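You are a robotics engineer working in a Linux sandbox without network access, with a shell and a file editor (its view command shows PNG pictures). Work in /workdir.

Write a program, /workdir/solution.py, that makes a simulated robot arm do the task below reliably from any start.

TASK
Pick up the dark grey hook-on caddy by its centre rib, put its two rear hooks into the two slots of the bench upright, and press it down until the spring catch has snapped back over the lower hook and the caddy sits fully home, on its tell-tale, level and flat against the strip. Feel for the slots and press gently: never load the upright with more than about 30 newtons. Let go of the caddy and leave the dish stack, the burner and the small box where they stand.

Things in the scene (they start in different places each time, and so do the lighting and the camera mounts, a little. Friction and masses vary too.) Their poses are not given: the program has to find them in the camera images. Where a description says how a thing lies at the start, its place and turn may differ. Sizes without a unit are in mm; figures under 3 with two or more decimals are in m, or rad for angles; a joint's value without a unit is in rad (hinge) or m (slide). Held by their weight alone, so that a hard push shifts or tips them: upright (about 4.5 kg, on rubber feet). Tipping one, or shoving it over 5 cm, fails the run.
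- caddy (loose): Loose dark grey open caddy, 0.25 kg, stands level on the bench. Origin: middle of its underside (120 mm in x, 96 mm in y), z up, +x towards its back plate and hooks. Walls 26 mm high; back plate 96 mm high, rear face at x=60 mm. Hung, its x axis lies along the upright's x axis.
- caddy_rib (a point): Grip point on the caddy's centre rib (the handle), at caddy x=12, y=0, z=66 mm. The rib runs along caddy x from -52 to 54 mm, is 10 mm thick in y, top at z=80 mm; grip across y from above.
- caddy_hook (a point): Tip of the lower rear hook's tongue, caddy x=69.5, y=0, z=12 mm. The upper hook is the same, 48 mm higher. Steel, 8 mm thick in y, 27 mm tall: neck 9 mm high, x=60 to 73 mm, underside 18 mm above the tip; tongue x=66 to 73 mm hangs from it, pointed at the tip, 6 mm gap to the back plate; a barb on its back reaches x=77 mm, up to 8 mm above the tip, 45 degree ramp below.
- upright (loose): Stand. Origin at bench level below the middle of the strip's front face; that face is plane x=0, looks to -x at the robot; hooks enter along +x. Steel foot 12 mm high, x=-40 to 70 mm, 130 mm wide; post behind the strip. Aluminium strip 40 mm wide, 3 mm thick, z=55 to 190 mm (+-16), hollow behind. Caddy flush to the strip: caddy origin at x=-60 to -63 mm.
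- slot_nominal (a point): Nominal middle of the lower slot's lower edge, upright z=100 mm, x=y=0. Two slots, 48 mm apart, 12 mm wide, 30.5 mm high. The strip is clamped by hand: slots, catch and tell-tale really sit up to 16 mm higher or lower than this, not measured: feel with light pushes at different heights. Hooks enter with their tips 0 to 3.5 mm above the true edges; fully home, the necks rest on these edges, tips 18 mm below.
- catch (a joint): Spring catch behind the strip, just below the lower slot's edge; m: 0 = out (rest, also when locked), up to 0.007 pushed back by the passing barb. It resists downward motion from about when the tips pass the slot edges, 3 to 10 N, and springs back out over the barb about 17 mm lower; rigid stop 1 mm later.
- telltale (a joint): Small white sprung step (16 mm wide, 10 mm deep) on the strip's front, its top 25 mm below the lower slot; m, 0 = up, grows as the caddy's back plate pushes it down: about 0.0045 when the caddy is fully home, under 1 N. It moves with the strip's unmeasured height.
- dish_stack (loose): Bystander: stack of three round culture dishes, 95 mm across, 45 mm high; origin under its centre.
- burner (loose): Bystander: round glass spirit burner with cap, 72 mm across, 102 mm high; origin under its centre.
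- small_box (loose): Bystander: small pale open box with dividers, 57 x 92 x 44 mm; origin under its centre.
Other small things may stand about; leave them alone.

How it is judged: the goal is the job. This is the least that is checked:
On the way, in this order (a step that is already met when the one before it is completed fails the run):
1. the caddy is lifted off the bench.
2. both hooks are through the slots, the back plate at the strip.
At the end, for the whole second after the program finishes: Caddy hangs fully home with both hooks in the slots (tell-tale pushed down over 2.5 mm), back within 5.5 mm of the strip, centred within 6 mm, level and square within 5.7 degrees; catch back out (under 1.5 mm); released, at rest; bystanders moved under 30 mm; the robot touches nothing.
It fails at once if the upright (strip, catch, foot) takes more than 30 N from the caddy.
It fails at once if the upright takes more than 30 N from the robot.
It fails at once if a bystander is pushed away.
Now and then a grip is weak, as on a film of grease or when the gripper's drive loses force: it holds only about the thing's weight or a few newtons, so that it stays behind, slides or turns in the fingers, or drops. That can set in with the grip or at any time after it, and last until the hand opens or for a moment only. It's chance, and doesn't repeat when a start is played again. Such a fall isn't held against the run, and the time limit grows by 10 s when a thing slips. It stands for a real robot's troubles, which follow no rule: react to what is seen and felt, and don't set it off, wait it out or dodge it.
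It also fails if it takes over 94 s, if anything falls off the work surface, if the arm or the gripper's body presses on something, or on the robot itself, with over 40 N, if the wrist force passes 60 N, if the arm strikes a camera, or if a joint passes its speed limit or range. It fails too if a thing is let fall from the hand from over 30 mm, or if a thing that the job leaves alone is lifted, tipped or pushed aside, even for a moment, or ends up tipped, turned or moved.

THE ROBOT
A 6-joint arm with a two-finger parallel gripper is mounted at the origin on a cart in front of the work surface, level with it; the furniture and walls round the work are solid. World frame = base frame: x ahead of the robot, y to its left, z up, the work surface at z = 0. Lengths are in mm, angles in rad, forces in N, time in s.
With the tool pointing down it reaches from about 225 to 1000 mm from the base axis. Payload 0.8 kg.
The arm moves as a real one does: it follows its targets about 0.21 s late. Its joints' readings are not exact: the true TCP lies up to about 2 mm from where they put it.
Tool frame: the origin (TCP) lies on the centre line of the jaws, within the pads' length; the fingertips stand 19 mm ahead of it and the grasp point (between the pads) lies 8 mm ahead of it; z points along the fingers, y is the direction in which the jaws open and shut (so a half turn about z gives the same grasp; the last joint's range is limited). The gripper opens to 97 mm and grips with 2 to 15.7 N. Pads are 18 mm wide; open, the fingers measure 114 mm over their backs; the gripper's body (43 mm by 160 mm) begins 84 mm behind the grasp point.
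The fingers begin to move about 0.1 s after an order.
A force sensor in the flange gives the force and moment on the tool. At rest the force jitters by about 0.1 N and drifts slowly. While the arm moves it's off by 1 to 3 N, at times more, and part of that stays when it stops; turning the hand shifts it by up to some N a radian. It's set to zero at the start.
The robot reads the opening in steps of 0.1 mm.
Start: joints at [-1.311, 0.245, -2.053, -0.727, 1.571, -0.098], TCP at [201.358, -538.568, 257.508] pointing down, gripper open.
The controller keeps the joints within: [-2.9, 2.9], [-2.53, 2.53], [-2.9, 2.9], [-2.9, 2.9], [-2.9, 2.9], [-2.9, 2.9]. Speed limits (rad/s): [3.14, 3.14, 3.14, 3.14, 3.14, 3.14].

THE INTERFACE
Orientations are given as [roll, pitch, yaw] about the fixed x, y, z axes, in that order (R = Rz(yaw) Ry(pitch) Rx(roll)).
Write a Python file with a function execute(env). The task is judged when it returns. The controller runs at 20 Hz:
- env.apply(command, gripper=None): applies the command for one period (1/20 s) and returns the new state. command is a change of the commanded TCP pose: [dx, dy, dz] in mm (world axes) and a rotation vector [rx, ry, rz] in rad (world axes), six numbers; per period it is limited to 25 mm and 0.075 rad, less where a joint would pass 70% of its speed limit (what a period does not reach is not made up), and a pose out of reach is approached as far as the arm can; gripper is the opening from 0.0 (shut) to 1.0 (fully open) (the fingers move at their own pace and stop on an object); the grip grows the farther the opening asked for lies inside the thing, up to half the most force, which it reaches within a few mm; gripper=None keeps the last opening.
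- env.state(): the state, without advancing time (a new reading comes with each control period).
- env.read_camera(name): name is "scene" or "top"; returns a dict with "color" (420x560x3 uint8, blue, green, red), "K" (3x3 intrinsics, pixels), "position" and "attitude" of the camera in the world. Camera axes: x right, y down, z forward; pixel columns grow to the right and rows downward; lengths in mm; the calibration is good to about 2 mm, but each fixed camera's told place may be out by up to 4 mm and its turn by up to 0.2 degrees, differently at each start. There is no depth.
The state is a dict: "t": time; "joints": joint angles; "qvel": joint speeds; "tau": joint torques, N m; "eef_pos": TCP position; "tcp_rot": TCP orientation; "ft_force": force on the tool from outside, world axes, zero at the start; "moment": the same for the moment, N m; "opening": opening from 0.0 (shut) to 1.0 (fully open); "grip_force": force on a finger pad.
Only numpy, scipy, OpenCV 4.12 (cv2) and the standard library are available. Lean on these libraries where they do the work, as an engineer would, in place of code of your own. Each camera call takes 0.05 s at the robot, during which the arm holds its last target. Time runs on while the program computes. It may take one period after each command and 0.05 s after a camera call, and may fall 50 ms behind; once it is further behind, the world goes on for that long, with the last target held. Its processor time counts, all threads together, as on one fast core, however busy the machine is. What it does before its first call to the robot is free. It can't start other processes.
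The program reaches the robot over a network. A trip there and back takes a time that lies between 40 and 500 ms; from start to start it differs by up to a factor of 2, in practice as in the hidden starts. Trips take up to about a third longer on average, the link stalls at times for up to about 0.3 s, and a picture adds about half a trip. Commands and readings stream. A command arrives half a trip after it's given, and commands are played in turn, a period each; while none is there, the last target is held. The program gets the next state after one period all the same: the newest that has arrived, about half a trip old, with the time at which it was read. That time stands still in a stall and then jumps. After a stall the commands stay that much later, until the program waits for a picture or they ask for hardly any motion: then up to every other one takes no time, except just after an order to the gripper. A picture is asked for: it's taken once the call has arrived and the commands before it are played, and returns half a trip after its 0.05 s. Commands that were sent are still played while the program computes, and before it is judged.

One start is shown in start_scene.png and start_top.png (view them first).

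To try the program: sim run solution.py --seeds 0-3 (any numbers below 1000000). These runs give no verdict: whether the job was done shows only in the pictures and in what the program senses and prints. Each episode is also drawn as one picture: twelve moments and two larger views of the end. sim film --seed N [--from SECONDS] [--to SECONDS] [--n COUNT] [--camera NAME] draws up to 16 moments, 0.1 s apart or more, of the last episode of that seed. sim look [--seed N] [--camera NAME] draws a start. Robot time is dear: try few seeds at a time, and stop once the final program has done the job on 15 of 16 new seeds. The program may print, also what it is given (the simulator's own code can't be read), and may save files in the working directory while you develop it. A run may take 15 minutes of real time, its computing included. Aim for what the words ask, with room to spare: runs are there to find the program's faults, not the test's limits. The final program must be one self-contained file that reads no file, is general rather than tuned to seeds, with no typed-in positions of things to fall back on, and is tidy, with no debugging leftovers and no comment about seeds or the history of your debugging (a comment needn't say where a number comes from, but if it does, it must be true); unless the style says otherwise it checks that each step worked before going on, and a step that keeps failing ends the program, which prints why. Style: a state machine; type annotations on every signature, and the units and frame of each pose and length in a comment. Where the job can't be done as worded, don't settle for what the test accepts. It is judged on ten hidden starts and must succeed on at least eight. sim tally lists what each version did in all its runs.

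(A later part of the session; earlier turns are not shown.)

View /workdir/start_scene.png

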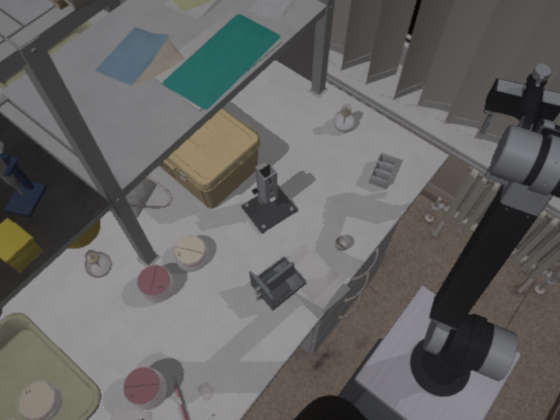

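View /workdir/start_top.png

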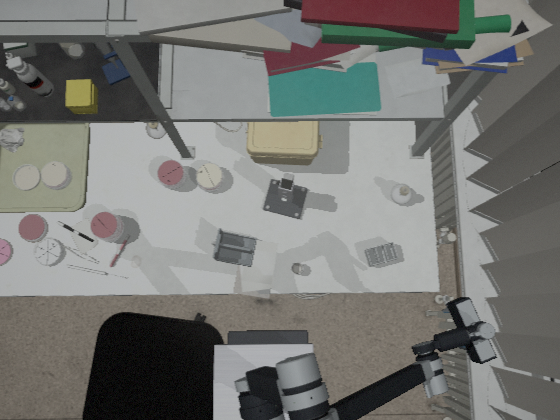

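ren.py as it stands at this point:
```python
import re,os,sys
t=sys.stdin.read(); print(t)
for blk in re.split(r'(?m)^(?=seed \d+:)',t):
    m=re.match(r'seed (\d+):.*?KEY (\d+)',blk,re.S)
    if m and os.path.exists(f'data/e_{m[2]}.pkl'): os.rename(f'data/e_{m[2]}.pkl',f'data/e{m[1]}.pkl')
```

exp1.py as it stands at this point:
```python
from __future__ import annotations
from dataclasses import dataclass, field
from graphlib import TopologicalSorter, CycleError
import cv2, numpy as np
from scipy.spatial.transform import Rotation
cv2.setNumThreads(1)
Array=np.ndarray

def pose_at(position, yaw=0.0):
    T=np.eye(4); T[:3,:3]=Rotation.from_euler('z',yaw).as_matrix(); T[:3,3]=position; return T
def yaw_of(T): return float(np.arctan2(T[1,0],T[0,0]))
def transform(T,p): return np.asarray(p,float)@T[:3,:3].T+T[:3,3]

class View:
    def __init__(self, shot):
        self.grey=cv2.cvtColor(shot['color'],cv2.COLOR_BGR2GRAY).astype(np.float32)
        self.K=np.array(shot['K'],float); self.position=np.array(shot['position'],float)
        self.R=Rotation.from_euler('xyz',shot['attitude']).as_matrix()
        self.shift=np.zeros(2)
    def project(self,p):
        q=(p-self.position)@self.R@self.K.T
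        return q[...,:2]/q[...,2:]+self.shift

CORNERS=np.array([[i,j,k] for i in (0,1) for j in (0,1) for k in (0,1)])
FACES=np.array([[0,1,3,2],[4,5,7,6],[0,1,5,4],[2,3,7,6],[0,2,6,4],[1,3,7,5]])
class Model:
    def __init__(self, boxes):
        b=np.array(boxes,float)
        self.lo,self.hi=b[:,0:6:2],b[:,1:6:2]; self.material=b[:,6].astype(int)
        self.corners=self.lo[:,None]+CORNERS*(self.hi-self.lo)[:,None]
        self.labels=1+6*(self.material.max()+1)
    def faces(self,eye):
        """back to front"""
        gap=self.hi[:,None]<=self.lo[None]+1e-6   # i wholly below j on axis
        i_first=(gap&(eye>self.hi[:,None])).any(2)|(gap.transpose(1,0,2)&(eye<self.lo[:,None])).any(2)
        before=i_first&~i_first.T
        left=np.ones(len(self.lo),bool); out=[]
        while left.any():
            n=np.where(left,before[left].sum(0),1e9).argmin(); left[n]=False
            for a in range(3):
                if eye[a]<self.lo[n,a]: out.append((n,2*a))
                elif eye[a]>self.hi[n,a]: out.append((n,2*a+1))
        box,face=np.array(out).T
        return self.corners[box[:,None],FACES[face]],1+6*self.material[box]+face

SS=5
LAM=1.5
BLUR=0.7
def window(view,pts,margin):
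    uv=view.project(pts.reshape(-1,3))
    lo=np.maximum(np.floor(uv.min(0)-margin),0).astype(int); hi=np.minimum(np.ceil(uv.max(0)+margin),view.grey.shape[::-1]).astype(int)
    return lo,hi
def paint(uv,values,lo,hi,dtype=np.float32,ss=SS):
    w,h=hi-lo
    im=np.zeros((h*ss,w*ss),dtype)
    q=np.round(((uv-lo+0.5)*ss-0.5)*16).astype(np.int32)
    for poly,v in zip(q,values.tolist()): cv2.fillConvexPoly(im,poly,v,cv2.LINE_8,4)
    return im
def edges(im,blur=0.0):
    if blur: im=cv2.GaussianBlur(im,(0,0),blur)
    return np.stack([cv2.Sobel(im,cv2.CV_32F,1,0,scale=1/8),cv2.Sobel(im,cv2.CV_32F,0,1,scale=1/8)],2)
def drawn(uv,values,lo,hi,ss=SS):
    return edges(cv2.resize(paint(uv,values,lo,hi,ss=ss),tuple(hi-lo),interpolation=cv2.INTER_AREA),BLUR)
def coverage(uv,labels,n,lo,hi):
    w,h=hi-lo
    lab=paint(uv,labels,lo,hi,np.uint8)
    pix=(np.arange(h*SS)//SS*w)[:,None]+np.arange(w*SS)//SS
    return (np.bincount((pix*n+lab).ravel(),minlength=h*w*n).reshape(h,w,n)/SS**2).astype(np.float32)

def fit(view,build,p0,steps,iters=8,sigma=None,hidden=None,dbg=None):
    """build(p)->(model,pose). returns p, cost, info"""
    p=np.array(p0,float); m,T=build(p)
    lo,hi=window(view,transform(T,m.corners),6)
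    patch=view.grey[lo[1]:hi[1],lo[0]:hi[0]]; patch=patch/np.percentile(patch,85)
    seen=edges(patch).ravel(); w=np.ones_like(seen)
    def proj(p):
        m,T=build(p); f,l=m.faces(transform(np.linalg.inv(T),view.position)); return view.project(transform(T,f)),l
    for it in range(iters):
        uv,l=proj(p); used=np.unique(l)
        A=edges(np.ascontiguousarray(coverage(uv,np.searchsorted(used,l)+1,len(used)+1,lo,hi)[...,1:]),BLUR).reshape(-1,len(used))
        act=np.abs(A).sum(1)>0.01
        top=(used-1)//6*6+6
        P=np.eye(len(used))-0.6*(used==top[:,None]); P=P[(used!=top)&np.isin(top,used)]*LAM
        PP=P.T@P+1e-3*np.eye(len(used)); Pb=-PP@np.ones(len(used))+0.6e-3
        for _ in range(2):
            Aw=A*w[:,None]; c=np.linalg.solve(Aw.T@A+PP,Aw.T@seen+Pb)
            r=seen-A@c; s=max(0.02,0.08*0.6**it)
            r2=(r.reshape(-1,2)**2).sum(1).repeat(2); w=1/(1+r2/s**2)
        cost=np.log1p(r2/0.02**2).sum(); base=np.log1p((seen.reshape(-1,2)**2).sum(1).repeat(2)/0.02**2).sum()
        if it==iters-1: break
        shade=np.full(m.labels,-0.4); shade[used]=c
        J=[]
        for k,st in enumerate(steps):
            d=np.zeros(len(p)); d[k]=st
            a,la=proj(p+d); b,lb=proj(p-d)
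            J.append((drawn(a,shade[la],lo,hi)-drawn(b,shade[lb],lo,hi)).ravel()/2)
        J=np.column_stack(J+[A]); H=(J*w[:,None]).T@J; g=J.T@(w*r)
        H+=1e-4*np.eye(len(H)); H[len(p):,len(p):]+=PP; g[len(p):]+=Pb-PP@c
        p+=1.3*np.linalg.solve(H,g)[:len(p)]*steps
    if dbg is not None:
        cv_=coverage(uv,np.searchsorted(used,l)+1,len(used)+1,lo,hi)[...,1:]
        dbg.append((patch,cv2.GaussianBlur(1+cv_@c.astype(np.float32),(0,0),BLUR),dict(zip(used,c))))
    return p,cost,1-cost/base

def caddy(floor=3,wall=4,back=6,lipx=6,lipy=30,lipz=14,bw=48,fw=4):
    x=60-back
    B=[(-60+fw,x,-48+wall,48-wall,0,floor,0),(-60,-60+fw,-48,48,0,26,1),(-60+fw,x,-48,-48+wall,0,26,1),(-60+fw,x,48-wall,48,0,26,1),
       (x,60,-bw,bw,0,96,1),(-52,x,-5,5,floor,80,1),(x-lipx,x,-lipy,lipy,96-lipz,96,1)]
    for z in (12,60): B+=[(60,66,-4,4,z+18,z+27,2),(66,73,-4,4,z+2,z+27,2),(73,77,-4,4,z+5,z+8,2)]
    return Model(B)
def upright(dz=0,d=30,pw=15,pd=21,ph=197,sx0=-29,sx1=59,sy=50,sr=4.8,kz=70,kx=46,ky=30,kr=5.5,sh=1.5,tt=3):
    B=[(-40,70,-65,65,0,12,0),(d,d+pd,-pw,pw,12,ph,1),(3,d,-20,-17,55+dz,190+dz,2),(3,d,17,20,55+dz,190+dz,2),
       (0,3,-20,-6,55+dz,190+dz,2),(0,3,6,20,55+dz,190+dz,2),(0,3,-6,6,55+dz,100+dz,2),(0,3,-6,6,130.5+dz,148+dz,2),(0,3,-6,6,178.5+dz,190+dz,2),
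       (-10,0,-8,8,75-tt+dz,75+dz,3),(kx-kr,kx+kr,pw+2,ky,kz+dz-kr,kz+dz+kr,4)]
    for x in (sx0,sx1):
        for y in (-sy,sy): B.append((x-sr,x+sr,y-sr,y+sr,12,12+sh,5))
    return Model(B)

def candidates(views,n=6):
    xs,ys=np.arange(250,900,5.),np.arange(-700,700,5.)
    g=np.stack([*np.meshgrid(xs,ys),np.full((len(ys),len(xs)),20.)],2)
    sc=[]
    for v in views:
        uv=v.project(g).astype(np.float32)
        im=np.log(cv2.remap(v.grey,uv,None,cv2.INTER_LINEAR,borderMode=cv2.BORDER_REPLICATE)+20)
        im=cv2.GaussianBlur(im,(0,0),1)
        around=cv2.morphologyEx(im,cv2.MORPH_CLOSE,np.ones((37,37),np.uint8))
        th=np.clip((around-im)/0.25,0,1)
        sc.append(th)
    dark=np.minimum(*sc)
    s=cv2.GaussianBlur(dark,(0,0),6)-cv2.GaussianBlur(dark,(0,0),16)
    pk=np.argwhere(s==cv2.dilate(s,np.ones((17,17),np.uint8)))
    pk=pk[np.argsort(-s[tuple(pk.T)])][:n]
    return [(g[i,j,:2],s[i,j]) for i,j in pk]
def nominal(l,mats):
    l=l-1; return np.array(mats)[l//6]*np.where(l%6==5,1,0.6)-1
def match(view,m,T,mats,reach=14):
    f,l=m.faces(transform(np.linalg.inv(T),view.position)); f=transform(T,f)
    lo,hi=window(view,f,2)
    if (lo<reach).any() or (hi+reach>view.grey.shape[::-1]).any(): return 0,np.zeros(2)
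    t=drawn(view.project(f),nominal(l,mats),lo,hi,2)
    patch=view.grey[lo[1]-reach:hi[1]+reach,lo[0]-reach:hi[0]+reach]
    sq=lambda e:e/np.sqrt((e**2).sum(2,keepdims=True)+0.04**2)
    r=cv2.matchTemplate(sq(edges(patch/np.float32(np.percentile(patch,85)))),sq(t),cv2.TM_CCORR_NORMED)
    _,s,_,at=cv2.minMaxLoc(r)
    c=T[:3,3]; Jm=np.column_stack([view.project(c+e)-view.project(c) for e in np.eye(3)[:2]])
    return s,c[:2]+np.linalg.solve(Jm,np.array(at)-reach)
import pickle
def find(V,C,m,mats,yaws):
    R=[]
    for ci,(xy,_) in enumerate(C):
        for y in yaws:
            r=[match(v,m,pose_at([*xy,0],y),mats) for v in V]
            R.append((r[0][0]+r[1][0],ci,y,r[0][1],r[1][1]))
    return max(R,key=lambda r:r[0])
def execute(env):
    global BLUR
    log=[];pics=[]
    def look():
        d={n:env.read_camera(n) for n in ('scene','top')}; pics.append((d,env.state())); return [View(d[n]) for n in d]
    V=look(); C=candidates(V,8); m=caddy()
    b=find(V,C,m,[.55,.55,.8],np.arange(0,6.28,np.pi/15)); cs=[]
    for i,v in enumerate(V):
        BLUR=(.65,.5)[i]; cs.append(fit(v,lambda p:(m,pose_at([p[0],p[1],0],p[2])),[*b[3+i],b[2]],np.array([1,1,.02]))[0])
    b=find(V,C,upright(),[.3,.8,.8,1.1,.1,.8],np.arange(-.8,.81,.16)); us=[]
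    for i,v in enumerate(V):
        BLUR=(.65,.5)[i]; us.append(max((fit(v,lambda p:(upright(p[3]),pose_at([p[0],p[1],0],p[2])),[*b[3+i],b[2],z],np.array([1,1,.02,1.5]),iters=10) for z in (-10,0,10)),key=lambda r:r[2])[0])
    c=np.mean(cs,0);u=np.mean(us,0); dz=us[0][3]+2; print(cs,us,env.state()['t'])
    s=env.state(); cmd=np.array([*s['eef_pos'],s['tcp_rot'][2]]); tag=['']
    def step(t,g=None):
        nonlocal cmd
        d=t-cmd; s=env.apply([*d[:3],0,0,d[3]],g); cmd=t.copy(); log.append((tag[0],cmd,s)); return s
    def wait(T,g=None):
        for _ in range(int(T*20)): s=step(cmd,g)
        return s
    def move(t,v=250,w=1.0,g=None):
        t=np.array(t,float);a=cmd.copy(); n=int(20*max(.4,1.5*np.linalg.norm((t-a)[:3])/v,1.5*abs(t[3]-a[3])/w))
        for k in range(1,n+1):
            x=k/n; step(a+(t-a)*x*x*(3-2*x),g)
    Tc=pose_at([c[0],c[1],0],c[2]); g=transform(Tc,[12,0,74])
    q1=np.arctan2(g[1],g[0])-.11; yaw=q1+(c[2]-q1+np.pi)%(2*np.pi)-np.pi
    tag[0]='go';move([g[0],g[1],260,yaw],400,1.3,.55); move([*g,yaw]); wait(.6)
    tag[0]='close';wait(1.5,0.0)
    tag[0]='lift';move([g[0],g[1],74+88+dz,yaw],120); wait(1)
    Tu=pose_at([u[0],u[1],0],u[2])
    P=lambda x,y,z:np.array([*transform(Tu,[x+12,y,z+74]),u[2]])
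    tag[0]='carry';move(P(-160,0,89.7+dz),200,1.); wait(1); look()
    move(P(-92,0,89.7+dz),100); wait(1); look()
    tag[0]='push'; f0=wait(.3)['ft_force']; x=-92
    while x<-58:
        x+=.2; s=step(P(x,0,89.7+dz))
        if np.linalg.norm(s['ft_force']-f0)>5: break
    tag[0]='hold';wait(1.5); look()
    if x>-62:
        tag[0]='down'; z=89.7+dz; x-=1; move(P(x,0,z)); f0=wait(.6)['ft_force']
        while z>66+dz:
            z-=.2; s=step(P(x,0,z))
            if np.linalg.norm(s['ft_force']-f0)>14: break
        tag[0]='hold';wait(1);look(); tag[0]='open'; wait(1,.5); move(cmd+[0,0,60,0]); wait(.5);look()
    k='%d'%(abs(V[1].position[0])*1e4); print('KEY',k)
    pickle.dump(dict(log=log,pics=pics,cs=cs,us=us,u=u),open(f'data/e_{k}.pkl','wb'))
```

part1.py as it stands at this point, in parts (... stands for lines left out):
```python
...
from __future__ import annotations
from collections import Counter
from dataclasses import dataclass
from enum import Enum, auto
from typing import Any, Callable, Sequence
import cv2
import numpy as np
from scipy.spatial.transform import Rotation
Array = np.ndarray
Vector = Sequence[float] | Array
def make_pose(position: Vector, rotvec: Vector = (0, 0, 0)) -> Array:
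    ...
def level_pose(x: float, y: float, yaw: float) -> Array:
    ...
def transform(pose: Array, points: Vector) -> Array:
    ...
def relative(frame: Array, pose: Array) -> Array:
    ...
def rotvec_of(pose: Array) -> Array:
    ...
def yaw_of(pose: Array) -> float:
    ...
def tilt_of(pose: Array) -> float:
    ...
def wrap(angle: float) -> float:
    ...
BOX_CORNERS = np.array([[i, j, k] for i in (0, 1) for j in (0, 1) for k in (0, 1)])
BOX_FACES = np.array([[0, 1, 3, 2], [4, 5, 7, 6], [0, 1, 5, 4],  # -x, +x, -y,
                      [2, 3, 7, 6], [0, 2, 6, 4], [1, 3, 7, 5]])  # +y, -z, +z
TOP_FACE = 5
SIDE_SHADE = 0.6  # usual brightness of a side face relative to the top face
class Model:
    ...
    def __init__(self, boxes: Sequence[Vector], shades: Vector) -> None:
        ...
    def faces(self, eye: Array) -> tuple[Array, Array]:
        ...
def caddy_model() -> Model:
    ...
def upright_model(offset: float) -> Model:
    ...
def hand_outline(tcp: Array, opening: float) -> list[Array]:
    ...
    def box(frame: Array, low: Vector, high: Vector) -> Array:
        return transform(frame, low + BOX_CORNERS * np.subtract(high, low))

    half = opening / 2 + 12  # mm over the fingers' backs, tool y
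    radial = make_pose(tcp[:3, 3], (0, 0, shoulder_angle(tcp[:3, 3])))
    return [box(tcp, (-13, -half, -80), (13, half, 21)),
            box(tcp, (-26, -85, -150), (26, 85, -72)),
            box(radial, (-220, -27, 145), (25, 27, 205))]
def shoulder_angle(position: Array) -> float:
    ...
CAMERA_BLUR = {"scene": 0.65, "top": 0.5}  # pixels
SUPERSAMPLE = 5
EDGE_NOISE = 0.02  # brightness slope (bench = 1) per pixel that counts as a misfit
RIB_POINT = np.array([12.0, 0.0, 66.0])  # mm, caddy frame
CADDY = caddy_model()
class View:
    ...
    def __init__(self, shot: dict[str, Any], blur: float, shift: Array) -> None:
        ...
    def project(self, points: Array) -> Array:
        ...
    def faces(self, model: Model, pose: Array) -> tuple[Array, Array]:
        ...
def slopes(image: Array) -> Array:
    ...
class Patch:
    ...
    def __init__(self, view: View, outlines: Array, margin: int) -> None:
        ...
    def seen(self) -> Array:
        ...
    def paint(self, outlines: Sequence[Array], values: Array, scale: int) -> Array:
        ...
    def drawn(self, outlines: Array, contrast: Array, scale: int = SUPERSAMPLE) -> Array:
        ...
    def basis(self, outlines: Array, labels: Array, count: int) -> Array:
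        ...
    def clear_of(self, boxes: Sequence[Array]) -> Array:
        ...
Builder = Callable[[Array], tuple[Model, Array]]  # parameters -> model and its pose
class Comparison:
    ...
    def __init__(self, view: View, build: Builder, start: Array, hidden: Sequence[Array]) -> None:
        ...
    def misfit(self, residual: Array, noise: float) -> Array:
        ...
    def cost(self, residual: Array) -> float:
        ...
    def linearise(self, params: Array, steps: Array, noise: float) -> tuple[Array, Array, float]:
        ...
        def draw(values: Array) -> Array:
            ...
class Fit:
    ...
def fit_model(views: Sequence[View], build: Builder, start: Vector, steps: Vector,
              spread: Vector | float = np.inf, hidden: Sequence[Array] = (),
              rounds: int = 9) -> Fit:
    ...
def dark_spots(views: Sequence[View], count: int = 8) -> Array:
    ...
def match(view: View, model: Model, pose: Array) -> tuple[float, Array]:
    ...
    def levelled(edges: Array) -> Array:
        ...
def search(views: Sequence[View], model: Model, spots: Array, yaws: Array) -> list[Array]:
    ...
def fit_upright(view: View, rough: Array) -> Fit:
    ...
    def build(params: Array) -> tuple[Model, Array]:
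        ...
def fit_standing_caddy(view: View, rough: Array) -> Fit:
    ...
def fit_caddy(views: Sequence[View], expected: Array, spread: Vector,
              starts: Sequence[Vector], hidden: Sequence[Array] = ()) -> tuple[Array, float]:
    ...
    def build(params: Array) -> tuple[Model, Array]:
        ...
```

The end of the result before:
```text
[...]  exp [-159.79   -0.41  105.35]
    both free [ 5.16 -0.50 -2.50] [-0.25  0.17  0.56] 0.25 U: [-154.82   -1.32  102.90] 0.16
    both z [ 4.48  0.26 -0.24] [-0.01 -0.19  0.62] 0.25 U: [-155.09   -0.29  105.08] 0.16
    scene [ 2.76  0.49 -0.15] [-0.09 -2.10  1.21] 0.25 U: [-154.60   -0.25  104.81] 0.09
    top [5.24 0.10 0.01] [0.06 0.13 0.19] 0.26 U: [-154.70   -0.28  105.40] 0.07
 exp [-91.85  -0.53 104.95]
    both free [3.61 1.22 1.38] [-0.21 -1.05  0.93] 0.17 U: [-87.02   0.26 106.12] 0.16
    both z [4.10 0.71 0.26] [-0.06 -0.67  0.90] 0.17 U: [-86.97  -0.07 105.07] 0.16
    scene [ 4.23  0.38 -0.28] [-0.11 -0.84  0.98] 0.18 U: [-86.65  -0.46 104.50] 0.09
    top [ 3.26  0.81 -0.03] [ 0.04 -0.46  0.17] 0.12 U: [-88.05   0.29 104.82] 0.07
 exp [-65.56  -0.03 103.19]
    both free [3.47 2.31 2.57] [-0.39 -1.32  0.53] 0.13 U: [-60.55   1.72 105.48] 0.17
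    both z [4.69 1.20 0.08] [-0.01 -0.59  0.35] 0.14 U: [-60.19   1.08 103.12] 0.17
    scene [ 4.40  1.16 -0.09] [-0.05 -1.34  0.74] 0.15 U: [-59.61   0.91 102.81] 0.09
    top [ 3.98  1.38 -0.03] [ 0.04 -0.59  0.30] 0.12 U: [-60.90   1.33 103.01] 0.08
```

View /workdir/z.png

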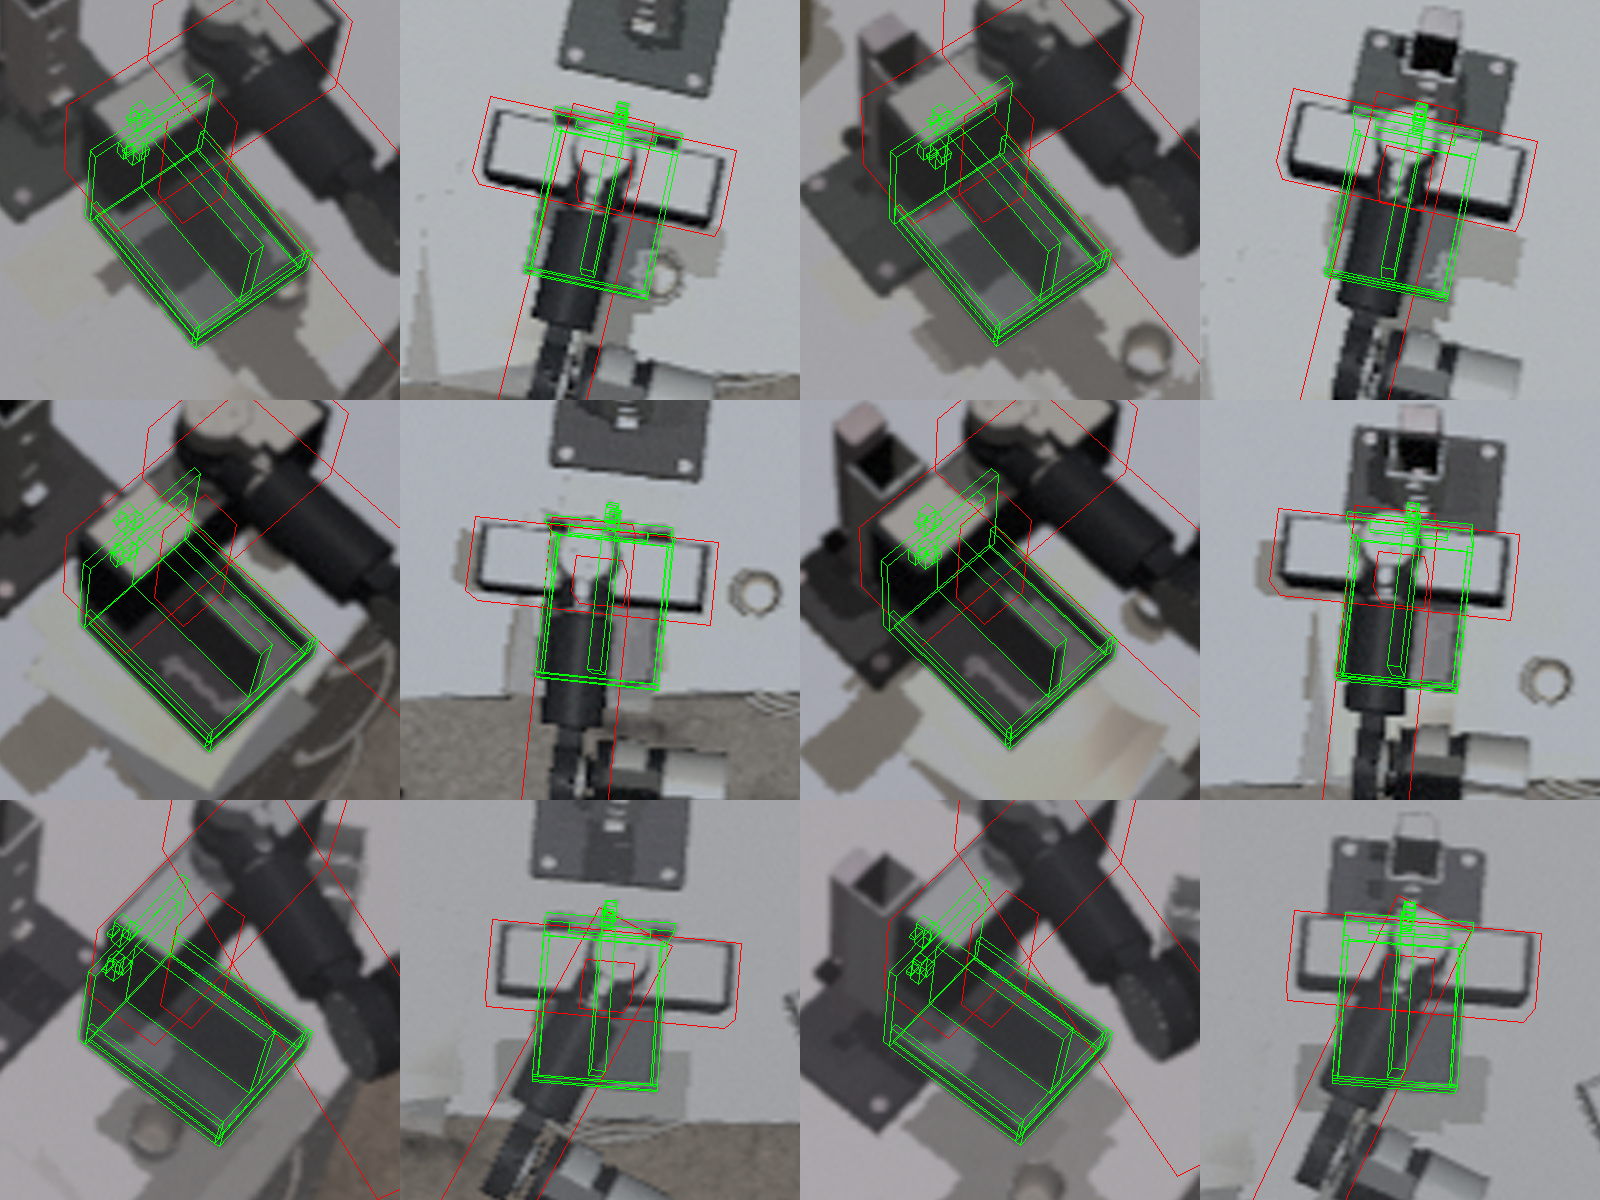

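```bash
cd /workdir; sed -i 's/box(radial, (-220, -27, 145), (25, 27, 205))/box(radial, (-220, -31, 145), (25, 31, 215))/' part1.py; cat > part2.py <<'E'


# -------------------------------------------------------------------- motion

PERIOD = 0.05  # s
FULL_OPENING = 97.0  # mm
RIB_OPENINGS = (7.0, 13.0)  # mm, between which the jaws have the rib
BUMP_FORCE = 12.0  # N, a change that stops a free move


class GiveUp(Exception):
    """The job cannot be finished; the message says why."""


class Dropped(Exception):
    """The jaws have closed on nothing: the caddy has left the hand."""


class Slipped(Exception):
    """The caddy is still in the hand, but has moved in it."""


class Blocked(Exception):
    """A free move has run into something."""


def wrist_angle(tcp: Array) -> float:
    """Last joint's angle (rad) at a TCP pose that points about down."""
    return wrap(shoulder_angle(tcp[:3, 3]) - yaw_of(tcp))


class Arm:
    """Streams TCP targets (world poses) and reads the wrist's force."""

    def __init__(self, env: Any) -> None:
        self.env = env
        self.state = env.state()
        self.target = self.tcp
        self.sag = np.zeros(3)  # mm, world: where the free arm rests, less its target
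        self.zero = np.zeros(3)  # N, world: the sensor's reading with nothing touched
        self.holding = False

    @property
    def tcp(self) -> Array:
        """Measured TCP pose."""
        return make_pose(self.state["eef_pos"],
                         Rotation.from_euler("xyz", self.state["tcp_rot"]).as_rotvec())

    @property
    def force(self) -> Array:
        """Force (N, world) on the tool since the last tare."""
        return self.state["ft_force"] - self.zero

    @property
    def opening(self) -> float:
        """Gap between the pads, mm."""
        return self.state["opening"] * FULL_OPENING

    def step(self, target: Array, opening: float | None = None) -> None:
        """Command a pose close to the last one (and an opening, mm) for one period."""
        command = [*(target[:3, 3] - self.target[:3, 3]),
                   *rotvec_of(target @ np.linalg.inv(self.target))]
        self.state = self.env.apply(command, None if opening is None else opening / FULL_OPENING)
        self.target = target
        if self.holding and self.opening < RIB_OPENINGS[0]:
            self.holding = False
            raise Dropped("the caddy slid out of the jaws")

    def nudge(self, shift: Array) -> None:
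        """Shift the target (mm, world) in one period."""
        self.step(make_pose(shift) @ self.target)

    def settle(self) -> None:
        """Wait until the commands sent so far are played and the arm stands still."""
        start, still = self.state["t"], 0
        for _ in range(60):
            before = self.state
            self.step(self.target)
            elapsed = self.state["t"] - before["t"]
            if elapsed > 0:
                speed = np.linalg.norm(self.state["eef_pos"] - before["eef_pos"]) / elapsed
                near = np.linalg.norm(self.state["eef_pos"] - self.target[:3, 3]) < 8
                still = still + 1 if speed < 1.5 and near else 0
            if still >= 3 and self.state["t"] - start > 0.45:
                return

    def tare(self) -> None:
        """With nothing touched: wait for rest, then note the force reading and the sag."""
        self.settle()
        readings = []
        for _ in range(4):
            self.step(self.target)
            readings.append(self.state["ft_force"])
        self.zero = np.mean(readings, 0)
        self.sag = self.state["eef_pos"] - self.target[:3, 3]

    def set_jaws(self, opening: float) -> None:
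        """Order an opening (mm) and wait until the fingers have got there or grip."""
        self.holding = False
        self.step(self.target, opening)
        done = 0
        for _ in range(50):
            self.step(self.target)
            gripping = opening < self.opening and self.state["grip_force"] > 5
            done += gripping or abs(self.opening - opening) < 2
            if done >= 4:
                return

    def move(self, goal: Array, speed: float, via: Array | None = None,
             opening: float | None = None) -> None:
        """Move smoothly to a TCP pose at up to speed (mm/s), curving towards via (mm, world).

        The hand turns the way that keeps the last joint within its range.
        """
        ends = (self.target, goal)
        start, end = self.target[:3, 3], goal[:3, 3] - self.sag
        via = (start + end) / 2 if via is None else via
        wrists = [wrap(shoulder_angle(p) - yaw_of(pose)) for p, pose in zip((start, end), ends)]
        leans = [level_pose(0, 0, -yaw_of(pose)) @ pose for pose in ends]
        lean = rotvec_of(relative(*leans))
        length = np.linalg.norm(via - start) + np.linalg.norm(end - via)
        turn = abs(wrists[1] - wrists[0] - shoulder_angle(end) + shoulder_angle(start))
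        duration = 1.5 * max(length / speed, turn / 1.2, np.linalg.norm(lean) / 0.4,
                             np.sqrt(length / 400), 0.2)
        usual = self.state["ft_force"]
        for share in np.linspace(0, 1, int(duration / PERIOD) + 2)[1:]:
            s = share ** 2 * (3 - 2 * share)
            position = (1 - s) ** 2 * start + 2 * s * (1 - s) * via + s ** 2 * end
            yaw = shoulder_angle(position) - (1 - s) * wrists[0] - s * wrists[1]
            pose = level_pose(0, 0, yaw) @ leans[0] @ make_pose((0, 0, 0), s * lean)
            pose[:3, 3] = position
            self.step(pose, opening)
            opening = None
            if np.linalg.norm(self.state["ft_force"] - usual) > BUMP_FORCE:
                self.yield_to_contact()
                raise Blocked("the hand met something on its way")
            usual = usual + 0.02 * (self.state["ft_force"] - usual)

    def yield_to_contact(self) -> None:
        """Draw the target back to where the arm really is."""
        while np.linalg.norm(gap := self.state["eef_pos"] - self.sag - self.target[:3, 3]) > 20:
            self.nudge(20 * gap / np.linalg.norm(gap))
        self.nudge(gap)

    def push(self, direction: Array, distance: float, speed: float, limit: float) -> bool:
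        """Creep along a unit direction (world) until limit N resist; False after distance mm.

        The target never leads the last reading by much, which bounds the force
        that can build up while the link lags or stalls.
        """
        origin = self.state["eef_pos"]
        most_lead = max(0.5 * speed, limit / 2) + 1.5  # mm
        felt = 0
        for _ in range(int((distance / speed + 4) / PERIOD)):
            felt = felt + 1 if -self.force @ direction > limit else 0
            if felt >= 2:
                return True
            if (self.state["eef_pos"] - origin) @ direction > distance:
                return False
            lead = (self.target[:3, 3] + self.sag - self.state["eef_pos"]) @ direction
            self.nudge(direction * speed * PERIOD * (lead < most_lead and not felt))
        return True


# ------------------------------------------------------------------- the job

UP = np.array([0.0, 0.0, 1.0])
PARK = make_pose((270, -280, 270), (np.pi, 0, 0))  # TCP pose that hides nothing from the cameras
TRAVEL_Z = 270.0  # mm, world: TCP height at which the fingers clear the upright
JAWS_OPEN = 55.0  # mm
WRIST_RANGE = 2.8  # rad, within the last joint's limit
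GRIP_TCP = RIB_POINT + (0, 0, 8)  # mm, caddy frame: TCP that puts the grasp point on the rib point

# Places of the caddy's origin, mm in the upright frame.
CARRY_Z = 80.0  # above the dishes
STAGE_X = -118.0  # the caddy can turn here without touching the strip
CLEAR_X = -81.0  # barbs 4 mm short of the strip
THROUGH_X = -65.0  # only reached with the hooks in the slots
FLUSH_X = -60.0
EDGE_Z = 88.0  # hook tips level with the nominal slot edges
HOME_DROP = 18.0  # from tips at the edges to necks on the edges

OFFSET_BIAS = 2.5  # mm by which the drawn model reads the strip's offset too low
TOUCH_FORCE = 2.5  # N
# Shifts (y, z in mm, upright frame) to try while the barbs find no slot at all.
WIDER_SEARCH = ((2.5, 2), (-2.5, 2), (0, 9), (5, 4), (-5, 4), (2.5, 12), (-2.5, 12), (0, 22))

# How far the caddy may lie from where it is expected: mm and rad, caddy frame.
FIRM_SPREAD = (10, 10, 0.5, 0.003, 0.01, 0.004)
SLIP_SPREAD = (10, 4, 10, 0.005, 0.1, 0.005)
FREE_SPREAD = (20, 20, 10, 0.1, 0.1, 0.1)
UNMOVED = (0, 0, 0, 0, 0, 0)
SLIP_STARTS = (UNMOVED, (-7, 0, 0, 0, 0, 0), (7, 0, 0, 0, 0, 0), (0, 0, -10, 0, 0, 0),
               (0, 0, 10, 0, 0, 0), (0, 0, 0, 0, 0.12, 0), (0, 0, 0, 0, -0.12, 0))
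SEEN_QUALITY = 0.07  # a fit below this is not the thing


class State(Enum):
    """Steps of the job; Job has a method of the same name for each but DONE."""

    FIND_UPRIGHT = auto()
    FIND_CADDY = auto()
    GRASP = auto()
    CARRY = auto()
    FEEL = auto()
    PRESS = auto()
    CHECK_CATCH = auto()
    RELEASE = auto()
    RECOVER = auto()
    SET_DOWN = auto()
    PARK = auto()
    DONE = auto()


MOST_VISITS = 5  # of any one state


class Job:
    """State machine: each state does one step, checks it, and returns the next state."""

    def __init__(self, env: Any) -> None:
        self.env, self.arm = env, Arm(env)
        self.shifts = {name: np.zeros(2) for name in CAMERA_BLUR}  # pixels
        self.upright = np.eye(4)  # pose, world
        self.caddy = np.eye(4)  # pose, world, as last seen out of the hand
        self.free_spot: Array | None = None  # pose, world, at which the caddy first stood
        self.grip = np.eye(4)  # caddy's pose in the tool frame
        self.entry_y = 0.0  # mm, upright frame: where the caddy's origin lets the hooks in
        self.entry_z = 0.0
        self.entered = False  # the hooks have been through the slots

    def run(self) -> None:
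        """Run the states until the job is done or one of them keeps failing."""
        state, visits, trouble = State.FIND_UPRIGHT, Counter(), "none noted"
        while state is not State.DONE:
            visits[state] += 1
            if visits[state] > MOST_VISITS:
                raise GiveUp(f"{state.name} keeps failing (last trouble: {trouble})")
            self.say(state.name)
            try:
                state = getattr(self, state.name.lower())()
            except (Dropped, Slipped, Blocked) as error:
                trouble = str(error)
                self.say(trouble)
                state = State.RECOVER if self.arm.holding else State.PARK

    # Helpers

    def say(self, text: str) -> None:
        """Print a line of progress."""
        print(f"{self.arm.state['t']:5.1f} s  {text}")

    def look(self) -> list[View]:
        """A picture from each camera, the scene camera's first."""
        return [View(self.env.read_camera(name), blur, self.shifts[name])
                for name, blur in CAMERA_BLUR.items()]

    def held_at(self) -> Array:
        """Held caddy's origin (mm, upright frame), going by the arm's reading."""
        return relative(self.upright, self.arm.tcp @ self.grip)[:3, 3]

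    def tcp_for(self, x: float, y: float, z: float) -> Array:
        """TCP pose that holds the caddy square, its origin at x, y, z (mm, upright frame)."""
        return self.upright @ make_pose((x, y, z)) @ np.linalg.inv(self.grip)

    def see_held(self, views: Sequence[View], spread: Vector,
                 starts: Sequence[Vector]) -> tuple[Array, float]:
        """Pose of the caddy in the hand as the cameras see it, and the fit's quality."""
        tcp = self.arm.tcp
        return fit_caddy(views, tcp @ self.grip, spread, starts,
                         hand_outline(tcp, self.arm.opening))

    def check_hold(self, starts: Sequence[Vector], play: float) -> list[View]:
        """Raise Slipped unless the caddy is seen in place, within play mm along the rib."""
        views = self.look()
        seen, quality = self.see_held(views, SLIP_SPREAD, starts)
        moved = relative(self.arm.tcp @ self.grip, seen)
        along, _, up = transform(moved, RIB_POINT) - RIB_POINT
        if quality < SEEN_QUALITY or abs(along) > play or abs(up) > 6 or tilt_of(moved) > 0.06:
            raise Slipped(f"the caddy has moved in the jaws ({along:.0f} mm along, {up:.0f} mm "
                          f"up, {np.degrees(tilt_of(moved)):.0f} deg; fit {quality:.2f})")
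        return views

    def is_hooked(self, caddy: Array) -> bool:
        """Whether a caddy at this pose is at the strip with its tongues well behind it."""
        pose = relative(self.upright, caddy)
        x, y, z = transform(pose, (-FLUSH_X, 0, 0))  # foot of the back plate
        return bool(self.entered and abs(x) < 7 and abs(y) < 7 and tilt_of(pose) < 0.2
                    and 5 < self.entry_z - z < HOME_DROP + 12)

    def touch(self, y: float, z: float) -> tuple[float, float]:
        """Push the hooks lightly at the strip, the caddy's origin at y, z (mm, upright frame).

        Returns the origin's x at contact (mm, upright frame) and the ratio of the
        upward force to the push, which is large on the ramps under the barbs.
        """
        forward = self.upright[:3, 0]
        self.arm.move(self.tcp_for(CLEAR_X, y, z), 80)
        self.arm.tare()
        if not self.arm.push(forward, FLUSH_X + 5 - self.held_at()[0], 4.5, TOUCH_FORCE):
            raise Slipped("the caddy gave way in the jaws before the strip was felt")
        x = self.held_at()[0]
        self.arm.settle()
        return x, self.arm.force[2] / max(-self.arm.force @ forward, TOUCH_FORCE)

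    def back_off(self, y: float, z: float) -> None:
        """Draw the hooks straight back, the caddy's origin at y, z (mm, upright frame)."""
        self.arm.move(self.tcp_for(CLEAR_X - 1, y, z), 40)

    def rise(self, z: float) -> None:
        """Take the TCP straight up to a height (mm, world)."""
        self.arm.move(make_pose(UP * (z - self.arm.target[2, 3]) + self.arm.sag)
                      @ self.arm.target, 250)

    # States

    def find_upright(self) -> State:
        """Locate the upright, and make both cameras agree on where it is."""
        views = self.look()
        rough = search(views, upright_model(0), dark_spots(views), np.linspace(-0.8, 0.8, 11))
        fits = [fit_upright(view, start) for view, start in zip(views, rough)]
        places = np.array([fit.params[:3] for fit in fits])
        if min(fit.quality for fit in fits) < SEEN_QUALITY or np.ptp(places, axis=0).max() > 25:
            self.say("the upright is not clear in the pictures")
            return State.FIND_UPRIGHT
        self.upright = level_pose(*places.mean(0))
        for name, view, place in zip(CAMERA_BLUR, views, places):
            self.shifts[name] = (view.project(np.append(place[:2], 0))
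                                 - view.project(self.upright[:3, 3]))
        # The oblique view gives a first guess at the strip's height; FEEL settles it.
        self.entry_z = EDGE_Z + 1.5 + np.clip(fits[0].params[3] + OFFSET_BIAS, -16, 16)
        return State.FIND_CADDY

    def find_caddy(self) -> State:
        """Locate the caddy: standing on the bench, lying askew, or hanging on the strip."""
        views = self.look()
        rough = search(views, CADDY, dark_spots(views), np.linspace(-np.pi, np.pi, 31)[1:])
        fits = [fit_standing_caddy(view, start) for view, start in zip(views, rough)]
        self.caddy = level_pose(*np.mean([fit.params for fit in fits], 0))
        quality = min(fit.quality for fit in fits)
        if self.free_spot is not None:
            quality = self.refit_fallen(views, quality)
        if quality < SEEN_QUALITY:
            self.say("no caddy standing or hanging is clear in the pictures")
            return State.FIND_CADDY
        if self.free_spot is None:
            self.free_spot = self.caddy
        return State.GRASP

    def refit_fallen(self, views: Sequence[View], quality: float) -> float:
        """Allow for a caddy that is not level on the bench; returns the fit's quality."""
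        leaning = [UNMOVED] + [(0, 0, 7, roll, pitch, 0)
                               for roll, pitch in ((0, -0.12), (0, 0.12), (0.12, 0), (-0.12, 0))]
        found = [fit_caddy(views, self.caddy, FREE_SPREAD, leaning)]
        if self.entered:
            hung = self.upright @ make_pose((FLUSH_X - 1, 0, self.entry_z - HOME_DROP))
            found.append(fit_caddy(views, hung, FREE_SPREAD, (UNMOVED, (0, 0, 10, 0, 0.03, 0))))
        pose, best = max(found, key=lambda fit: fit[1])
        if tilt_of(pose) < 0.04 and pose[2, 3] < 8:
            return quality
        self.caddy = pose
        return best

    def grasp(self) -> State:
        """Come down over the rib and close the jaws on it."""
        hold = make_pose(GRIP_TCP, (np.pi, 0, 0))  # TCP pose, caddy frame
        reversed_hand = abs(wrist_angle(self.caddy @ hold)) > WRIST_RANGE
        if reversed_hand:
            hold = make_pose(GRIP_TCP, (0, np.pi, 0))
        goal = self.caddy @ hold
        above = make_pose(UP * (TRAVEL_Z - goal[2, 3])) @ goal
        self.arm.move(above, 420, opening=JAWS_OPEN)
        self.arm.move(goal @ make_pose((0, 0, -40)), 300)
        self.arm.move(goal, 60)
        self.arm.tare()
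        self.arm.set_jaws(0)
        if not RIB_OPENINGS[0] < self.arm.opening < RIB_OPENINGS[1]:
            self.say(f"the jaws stopped at {self.arm.opening:.1f} mm, not on the rib")
            return State.PARK
        self.arm.holding = True
        hold[2, 3] = relative(self.caddy, self.arm.tcp)[2, 3]
        self.grip = np.linalg.inv(hold)
        if self.is_hooked(self.caddy):
            return State.PRESS
        if self.entered and self.caddy[2, 3] > CARRY_Z / 2:
            return State.RECOVER
        self.entered = False
        if relative(self.upright, self.caddy)[0, 3] > STAGE_X and self.near_strip():
            self.step_off_foot()
        self.rise(GRIP_TCP[2] + CARRY_Z)
        return State.SET_DOWN if reversed_hand else State.CARRY

    def near_strip(self) -> bool:
        """Whether the held caddy could catch under the strip or tell-tale when lifted."""
        return bool(np.linalg.norm(self.held_at()[:2]) < -STAGE_X)

    def step_off_foot(self) -> None:
        """Lift the caddy a little and draw it away from the strip."""
        away = self.upright[:3, 0] * (STAGE_X - self.held_at()[0])
        start = self.arm.target[:3, 3]
        self.arm.move(make_pose(away + 14 * UP + self.arm.sag) @ self.arm.target, 60,
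                      via=start + 14 * UP)

    def carry(self) -> State:
        """Bring the caddy before the strip, and measure how it sits in the hand."""
        corner = self.tcp_for(min(STAGE_X - 30, self.held_at()[0]), self.held_at()[1], CARRY_Z)
        self.arm.move(self.tcp_for(STAGE_X, 0, self.entry_z), 200, via=corner[:3, 3])
        self.arm.tare()
        views = self.check_hold(SLIP_STARTS, 16)
        seen, _ = self.see_held(views, FIRM_SPREAD, SLIP_STARTS[:3])
        # Only the shift is taken over: the jaws fix the turn better than the pictures do.
        shift = relative(self.arm.tcp @ self.grip, seen)[:2, 3]
        self.grip = self.grip @ make_pose((*shift, 0))
        return State.FEEL

    def feel(self) -> State:
        """Find the slots with light pushes, and bring the back plate flat to the strip."""
        y, z = self.entry_y, self.entry_z
        wider = iter(WIDER_SEARCH)
        face_x, step = None, 0.0  # mm: origin's x with the barbs on the strip; last change of z
        for _ in range(14):
            x, lift = self.touch(y, z)
            self.say(f"push at y {y:+.1f}, z {z:.1f} mm stopped at x {x:.1f} mm")
            if x > THROUGH_X:
                self.entry_y, self.entry_z, self.entered = y, z, True
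                return self.flatten()
            self.back_off(y, z)
            self.check_hold((UNMOVED,), 5)
            on_ramps = lift > 0.5
            if not on_ramps and face_x is None:
                face_x, _ = self.touch(y + 10, z)
                self.back_off(y + 10, z)
            if on_ramps or x > face_x + 2:  # barbs in the slots, tongues too low or too high
                size = abs(step) / 2 if (step < 0) == on_ramps and step else 2.5
                step = max(size, 1.0) * (1 if on_ramps else -1)
                z += step
            elif shift := next(wider, None):
                y, z, step = self.entry_y + shift[0], self.entry_z + shift[1], 0.0
            else:
                break
        raise GiveUp("the hooks found no slots")

    def flatten(self) -> State:
        """Check by feel and by sight that the back plate is on the strip, then ease off."""
        x = self.held_at()[0]
        if not self.arm.push(self.upright[:3, 0], 3.5, 2.5, 5.5):
            raise Slipped("the caddy gave way in the jaws at the strip")
        self.arm.move(self.tcp_for(x - 1.2, self.entry_y, self.entry_z), 20)
        self.arm.settle()
        self.check_hold((UNMOVED, SLIP_STARTS[1]), 5)
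        return State.PRESS

    def press(self) -> State:
        """Press down past the catch until the necks rest on the slot edges."""
        past_ramp = self.held_at()[2] - (self.entry_z - 14)
        if past_ramp > 0 and self.arm.push(-UP, past_ramp, 4, 15):
            self.arm.yield_to_contact()
            raise Blocked("the caddy jammed on its way down")
        if not self.arm.push(-UP, self.held_at()[2] - (self.entry_z - HOME_DROP - 9), 3, 8):
            raise Slipped("the jaws slid down the rib")
        self.say(f"firm stop {self.entry_z - self.held_at()[2]:.1f} mm below the entry")
        return State.CHECK_CATCH

    def check_catch(self) -> State:
        """Tug upwards: only a catch that is back over the barb holds the caddy down."""
        locked = self.arm.push(UP, 6, 4, 3)
        if not locked:
            self.say("the tug met no catch")
            return State.RECOVER
        if not self.arm.push(-UP, 8, 4, 4):
            raise Slipped("the jaws slid down the rib")
        return State.RELEASE

    def release(self) -> State:
        """Let go, take the hand away, and check that the caddy hangs home."""
        self.arm.yield_to_contact()
        home = self.arm.tcp @ self.grip
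        self.arm.set_jaws(JAWS_OPEN)
        self.rise(TRAVEL_Z)
        self.arm.settle()
        hidden = hand_outline(self.arm.tcp, self.arm.opening)
        home = self.upright @ make_pose((FLUSH_X - 1, 0, home[2, 3]))
        seen, quality = fit_caddy(self.look(), home, SLIP_SPREAD, SLIP_STARTS[:5], hidden)
        x, y, z = relative(self.upright, seen)[:3, 3]
        self.say(f"seen at x {x:.1f}, y {y:.1f} mm, {self.entry_z - z:.1f} mm below the entry, "
                 f"tilted {np.degrees(tilt_of(seen)):.1f} deg")
        hangs = (quality > SEEN_QUALITY and self.is_hooked(seen) and tilt_of(seen) < 0.09
                 and self.entry_z - z > HOME_DROP - 6)
        return State.DONE if hangs else State.PARK

    def recover(self) -> State:
        """After trouble with the caddy in the hand, get it to where a new grip is safe."""
        self.arm.yield_to_contact()
        self.arm.settle()
        if not self.near_strip() or self.held_at()[0] < STAGE_X + 10:
            return State.SET_DOWN
        seen, quality = self.see_held(self.look(), SLIP_SPREAD, SLIP_STARTS)
        if quality > SEEN_QUALITY and self.is_hooked(seen):
            return State.PARK
        x, y, z = self.held_at()
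        if self.entered and z < self.entry_z - 1:  # lift the tongues over the slot edges
            if self.arm.push(UP, self.entry_z - z, 8, 6):
                self.arm.yield_to_contact()
                return State.PARK
            z = self.entry_z
        self.arm.move(self.tcp_for(STAGE_X, y, z), 25)
        self.entered = False
        return State.SET_DOWN

    def set_down(self) -> State:
        """Stand the caddy where it first stood, turned so that the wrist can take it again."""
        wrist = wrist_angle(self.free_spot @ make_pose(GRIP_TCP, (np.pi, 0, 0)))
        turn = wrist - np.clip(wrist, 0.15 - WRIST_RANGE, WRIST_RANGE - 0.15)
        goal = self.free_spot @ level_pose(0, 0, turn) @ np.linalg.inv(self.grip)
        corner = self.tcp_for(min(STAGE_X - 30, self.held_at()[0]),
                              relative(self.upright, self.free_spot)[1, 3], CARRY_Z)
        far = np.linalg.norm((goal - self.arm.target)[:2, 3]) > 50
        self.arm.move(make_pose(UP * CARRY_Z) @ goal, 200, via=corner[:3, 3] if far else None)
        self.arm.move(make_pose(UP * 25) @ goal, 120)
        self.arm.tare()
        self.arm.push(-UP, 24, 14, 3)
        self.arm.yield_to_contact()
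        return State.PARK

    def park(self) -> State:
        """Open the hand and take it out of the cameras' way."""
        self.arm.set_jaws(JAWS_OPEN)
        self.rise(TRAVEL_Z)
        self.arm.move(PARK, 420)
        self.arm.settle()
        return State.FIND_CADDY


def execute(env: Any) -> None:
    """Do the job, or print why it could not be done."""
    cv2.setNumThreads(1)
    job = Job(env)
    try:
        job.run()
    except GiveUp as reason:
        job.say(f"giving up: {reason}")
    else:
        job.say("done: the caddy hangs home and the catch holds it")
E
cat > hook.py <<'E'


import pickle
_execute=execute
FAULT=None
def execute(env):
    log=[];pics=[];cur={}
    init=Job.__init__
    def _init(self,e): init(self,e); cur['job']=self
    Job.__init__=_init
    say=Job.say
    def _say(self,t):
        if t.isupper(): cur['tag']=t; cur['t0']=self.arm.state['t']
        say(self,t)
    Job.say=_say
    class W:
        def state(s): return env.state()
        def apply(s,c,g=None):
            j=cur['job']
            if FAULT: g=FAULT(cur,j,g)
            st=env.apply(c,g); log.append((cur['tag'],j.arm.target.copy(),st,j.grip.copy(),j.arm.zero.copy(),j.arm.sag.copy())); return st
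        def read_camera(s,n):
            r=env.read_camera(n); pics.append((n,r,cur['job'].arm.state,cur['tag'],cur['job'].grip.copy())); return r
    fc=fit_caddy
    def _fc(v,e,sp,*a):
        T,q=fc(v,e,sp,*a); D=relative(e,T); print('      fit',(transform(D,RIB_POINT)-RIB_POINT).round(1),(rotvec_of(D)*57.3).round(1),round(q,2)); return T,q
    globals()['fit_caddy']=_fc
    try: _execute(W())
    finally:
        j=cur['job']; k='%d'%(abs(pics[1][1]['position'][0])*1e4); print('KEY',k)
        pickle.dump(dict(log=log,pics=pics,U=j.upright,shifts=j.shifts),open(f'data/e_{k}.pkl','wb'))
E
cat > pl.py <<'E'
import pickle,sys,numpy as np
from part1 import *
np.set_printoptions(suppress=True,linewidth=220,precision=1,floatmode='fixed')
d=pickle.load(open(f'data/e{sys.argv[1]}.pkl','rb')); U=d['U']; t0,t1,n=map(float,sys.argv[2:5])
for tag,c,s,G,z,sag in d['log'][::int(n)]:
    if t0<=s['t']<=t1:
        tcp=make_pose(s['eef_pos'],Rotation.from_euler('xyz',s['tcp_rot']).as_rotvec())
        print(tag[:5],'%.2f'%s['t'],relative(U,make_pose(sag)@c@G)[:3,3],relative(U,tcp@G)[:3,3],U[:3,:3].T@(s['ft_force']-z),'%.1f %.1f'%(s['opening']*97,s['grip_force']))
E
cat part1.py part2.py > solution.py; cat solution.py hook.py > dev.py; sim run dev.py --seeds 0,2,5 | python3 ren.py
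```

```text
seed 0: ran (70.35 s, 6.21 s of it while the program computed)
  peaks (forces smoothed over 0.04 s; joint_speed as a share of its limit): {'wrist_N': 16.68, 'joint_speed': 0.37}
  printed:
      0.0 s  FIND_UPRIGHT
      0.0 s  FIND_CADDY
      0.0 s  GRASP
     10.8 s  SET_DOWN
     15.4 s  PARK
     20.9 s  FIND_CADDY
          fit [-1.1 -0.8 -5.6] [ 0.5  0.2 -0. ] 0.43
     20.9 s  GRASP
     32.3 s  CARRY
          fit [-5.4  1.9  2.2] [-0.3 -0.8  0.4] 0.15
          fit [-4.4  1.2  0.1] [-0.1 -0.3  0.2] 0.14
     37.8 s  FEEL
     47.7 s  push at y +0.0, z 99.8 mm stopped at x -60.8 mm
          fit [-0.   0.3 -0.5] [-0.1 -0.8  0.1] 0.09
     48.5 s  PRESS
     56.0 s  firm stop 19.5 mm below the entry
     56.0 s  CHECK_CATCH
     64.6 s  RELEASE
          fit [-2.7  2.  -6.4] [-0.4 -1.6 -0.1] 0.09
     67.5 s  seen at x -61.9, y 1.6 mm, 21.3 mm below the entry, tilted 1.6 deg
     67.5 s  done: the caddy hangs home and the catch holds it
    KEY 2633589
seed 2: ran (48.05 s, 4.57 s of it while the program computed)
  peaks (forces smoothed over 0.04 s; joint_speed as a share of its limit): {'wrist_N': 17.11, 'joint_speed': 0.46}
  printed:
      0.0 s  FIND_UPRIGHT
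      0.0 s  FIND_CADDY
      0.0 s  GRASP
     10.5 s  CARRY
          fit [ 3.1  6.  -0.2] [-0.3  0.9 -0. ] 0.13
          fit [ 2.9  6.2 -0.1] [-0.2  0.5  0.1] 0.14
     14.9 s  FEEL
     21.0 s  push at y +0.0, z 90.3 mm stopped at x -76.6 mm
          fit [-0.7  2.1  3.3] [-0.3 -1.1  0.2] 0.1
     28.9 s  push at y +0.0, z 92.8 mm stopped at x -62.6 mm
          fit [ 0.9  1.2 -1.3] [-0.1 -1.5  0.2] 0.11
     29.7 s  PRESS
     37.0 s  firm stop 19.4 mm below the entry
     37.0 s  CHECK_CATCH
     42.1 s  RELEASE
          fit [-3.   1.3 -1.8] [ 0.1 -2.6  0.2] 0.18
     45.0 s  seen at x -61.1, y 1.4 mm, 23.6 mm below the entry, tilted 2.6 deg
     45.0 s  done: the caddy hangs home and the catch holds it
    KEY 2501273
seed 5: stopped at 94.01 s: out of time (94.01 s, 9.99 s of it while the program computed)
  peaks (forces smoothed over 0.04 s; joint_speed as a share of its limit): {'wrist_N': 16.78, 'joint_speed': 0.3}
  printed:
      0.0 s  FIND_UPRIGHT
      0.0 s  FIND_CADDY
      0.0 s  GRASP
     11.5 s  CARRY
          fit [ 2.3 -3.1 -7.7] [ 0.  -0.6  0.2] 0.23
     15.7 s  the caddy has moved in the jaws (2 mm along, -8 mm up, 1 deg; fit 0.23)
     15.7 s  RECOVER
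     17.7 s  SET_DOWN
     24.8 s  PARK
     30.7 s  FIND_CADDY
          fit [-0.  -0.1 -2.8] [-0.3  0.1 -0.1] 0.43
     30.7 s  GRASP
     40.2 s  CARRY
          fit [ 2.  -3.2 -7.9] [ 0.1 -0.2  0.1] 0.23
     44.3 s  the caddy has moved in the jaws (2 mm along, -8 mm up, 0 deg; fit 0.23)
     44.3 s  RECOVER
     46.3 s  SET_DOWN
     53.3 s  PARK
     59.3 s  FIND_CADDY
          fit [-0.2 -0.2 -4.6] [-0.2 -0.  -0. ] 0.42
     59.3 s  GRASP
     68.7 s  CARRY
          fit [ 2.  -3.3 -8.5] [ 0.1 -0.4  0.1] 0.23
     72.9 s  the caddy has moved in the jaws (2 mm along, -9 mm up, 0 deg; fit 0.23)
     72.9 s  RECOVER
     75.1 s  SET_DOWN
     82.2 s  PARK
     88.1 s  FIND_CADDY
          fit [-0.2 -0.2 -4.4] [ 0. -0.  0.] 0.43
     88.1 s  GRASP
    KEY 2411794
seed 0 drawn, picture: /workdir/pics/film_38_0.png
seed 2 drawn, picture: /workdir/pics/film_38_2.png
seed 5 drawn, picture: /workdir/pics/film_38_5.png
3 run
```

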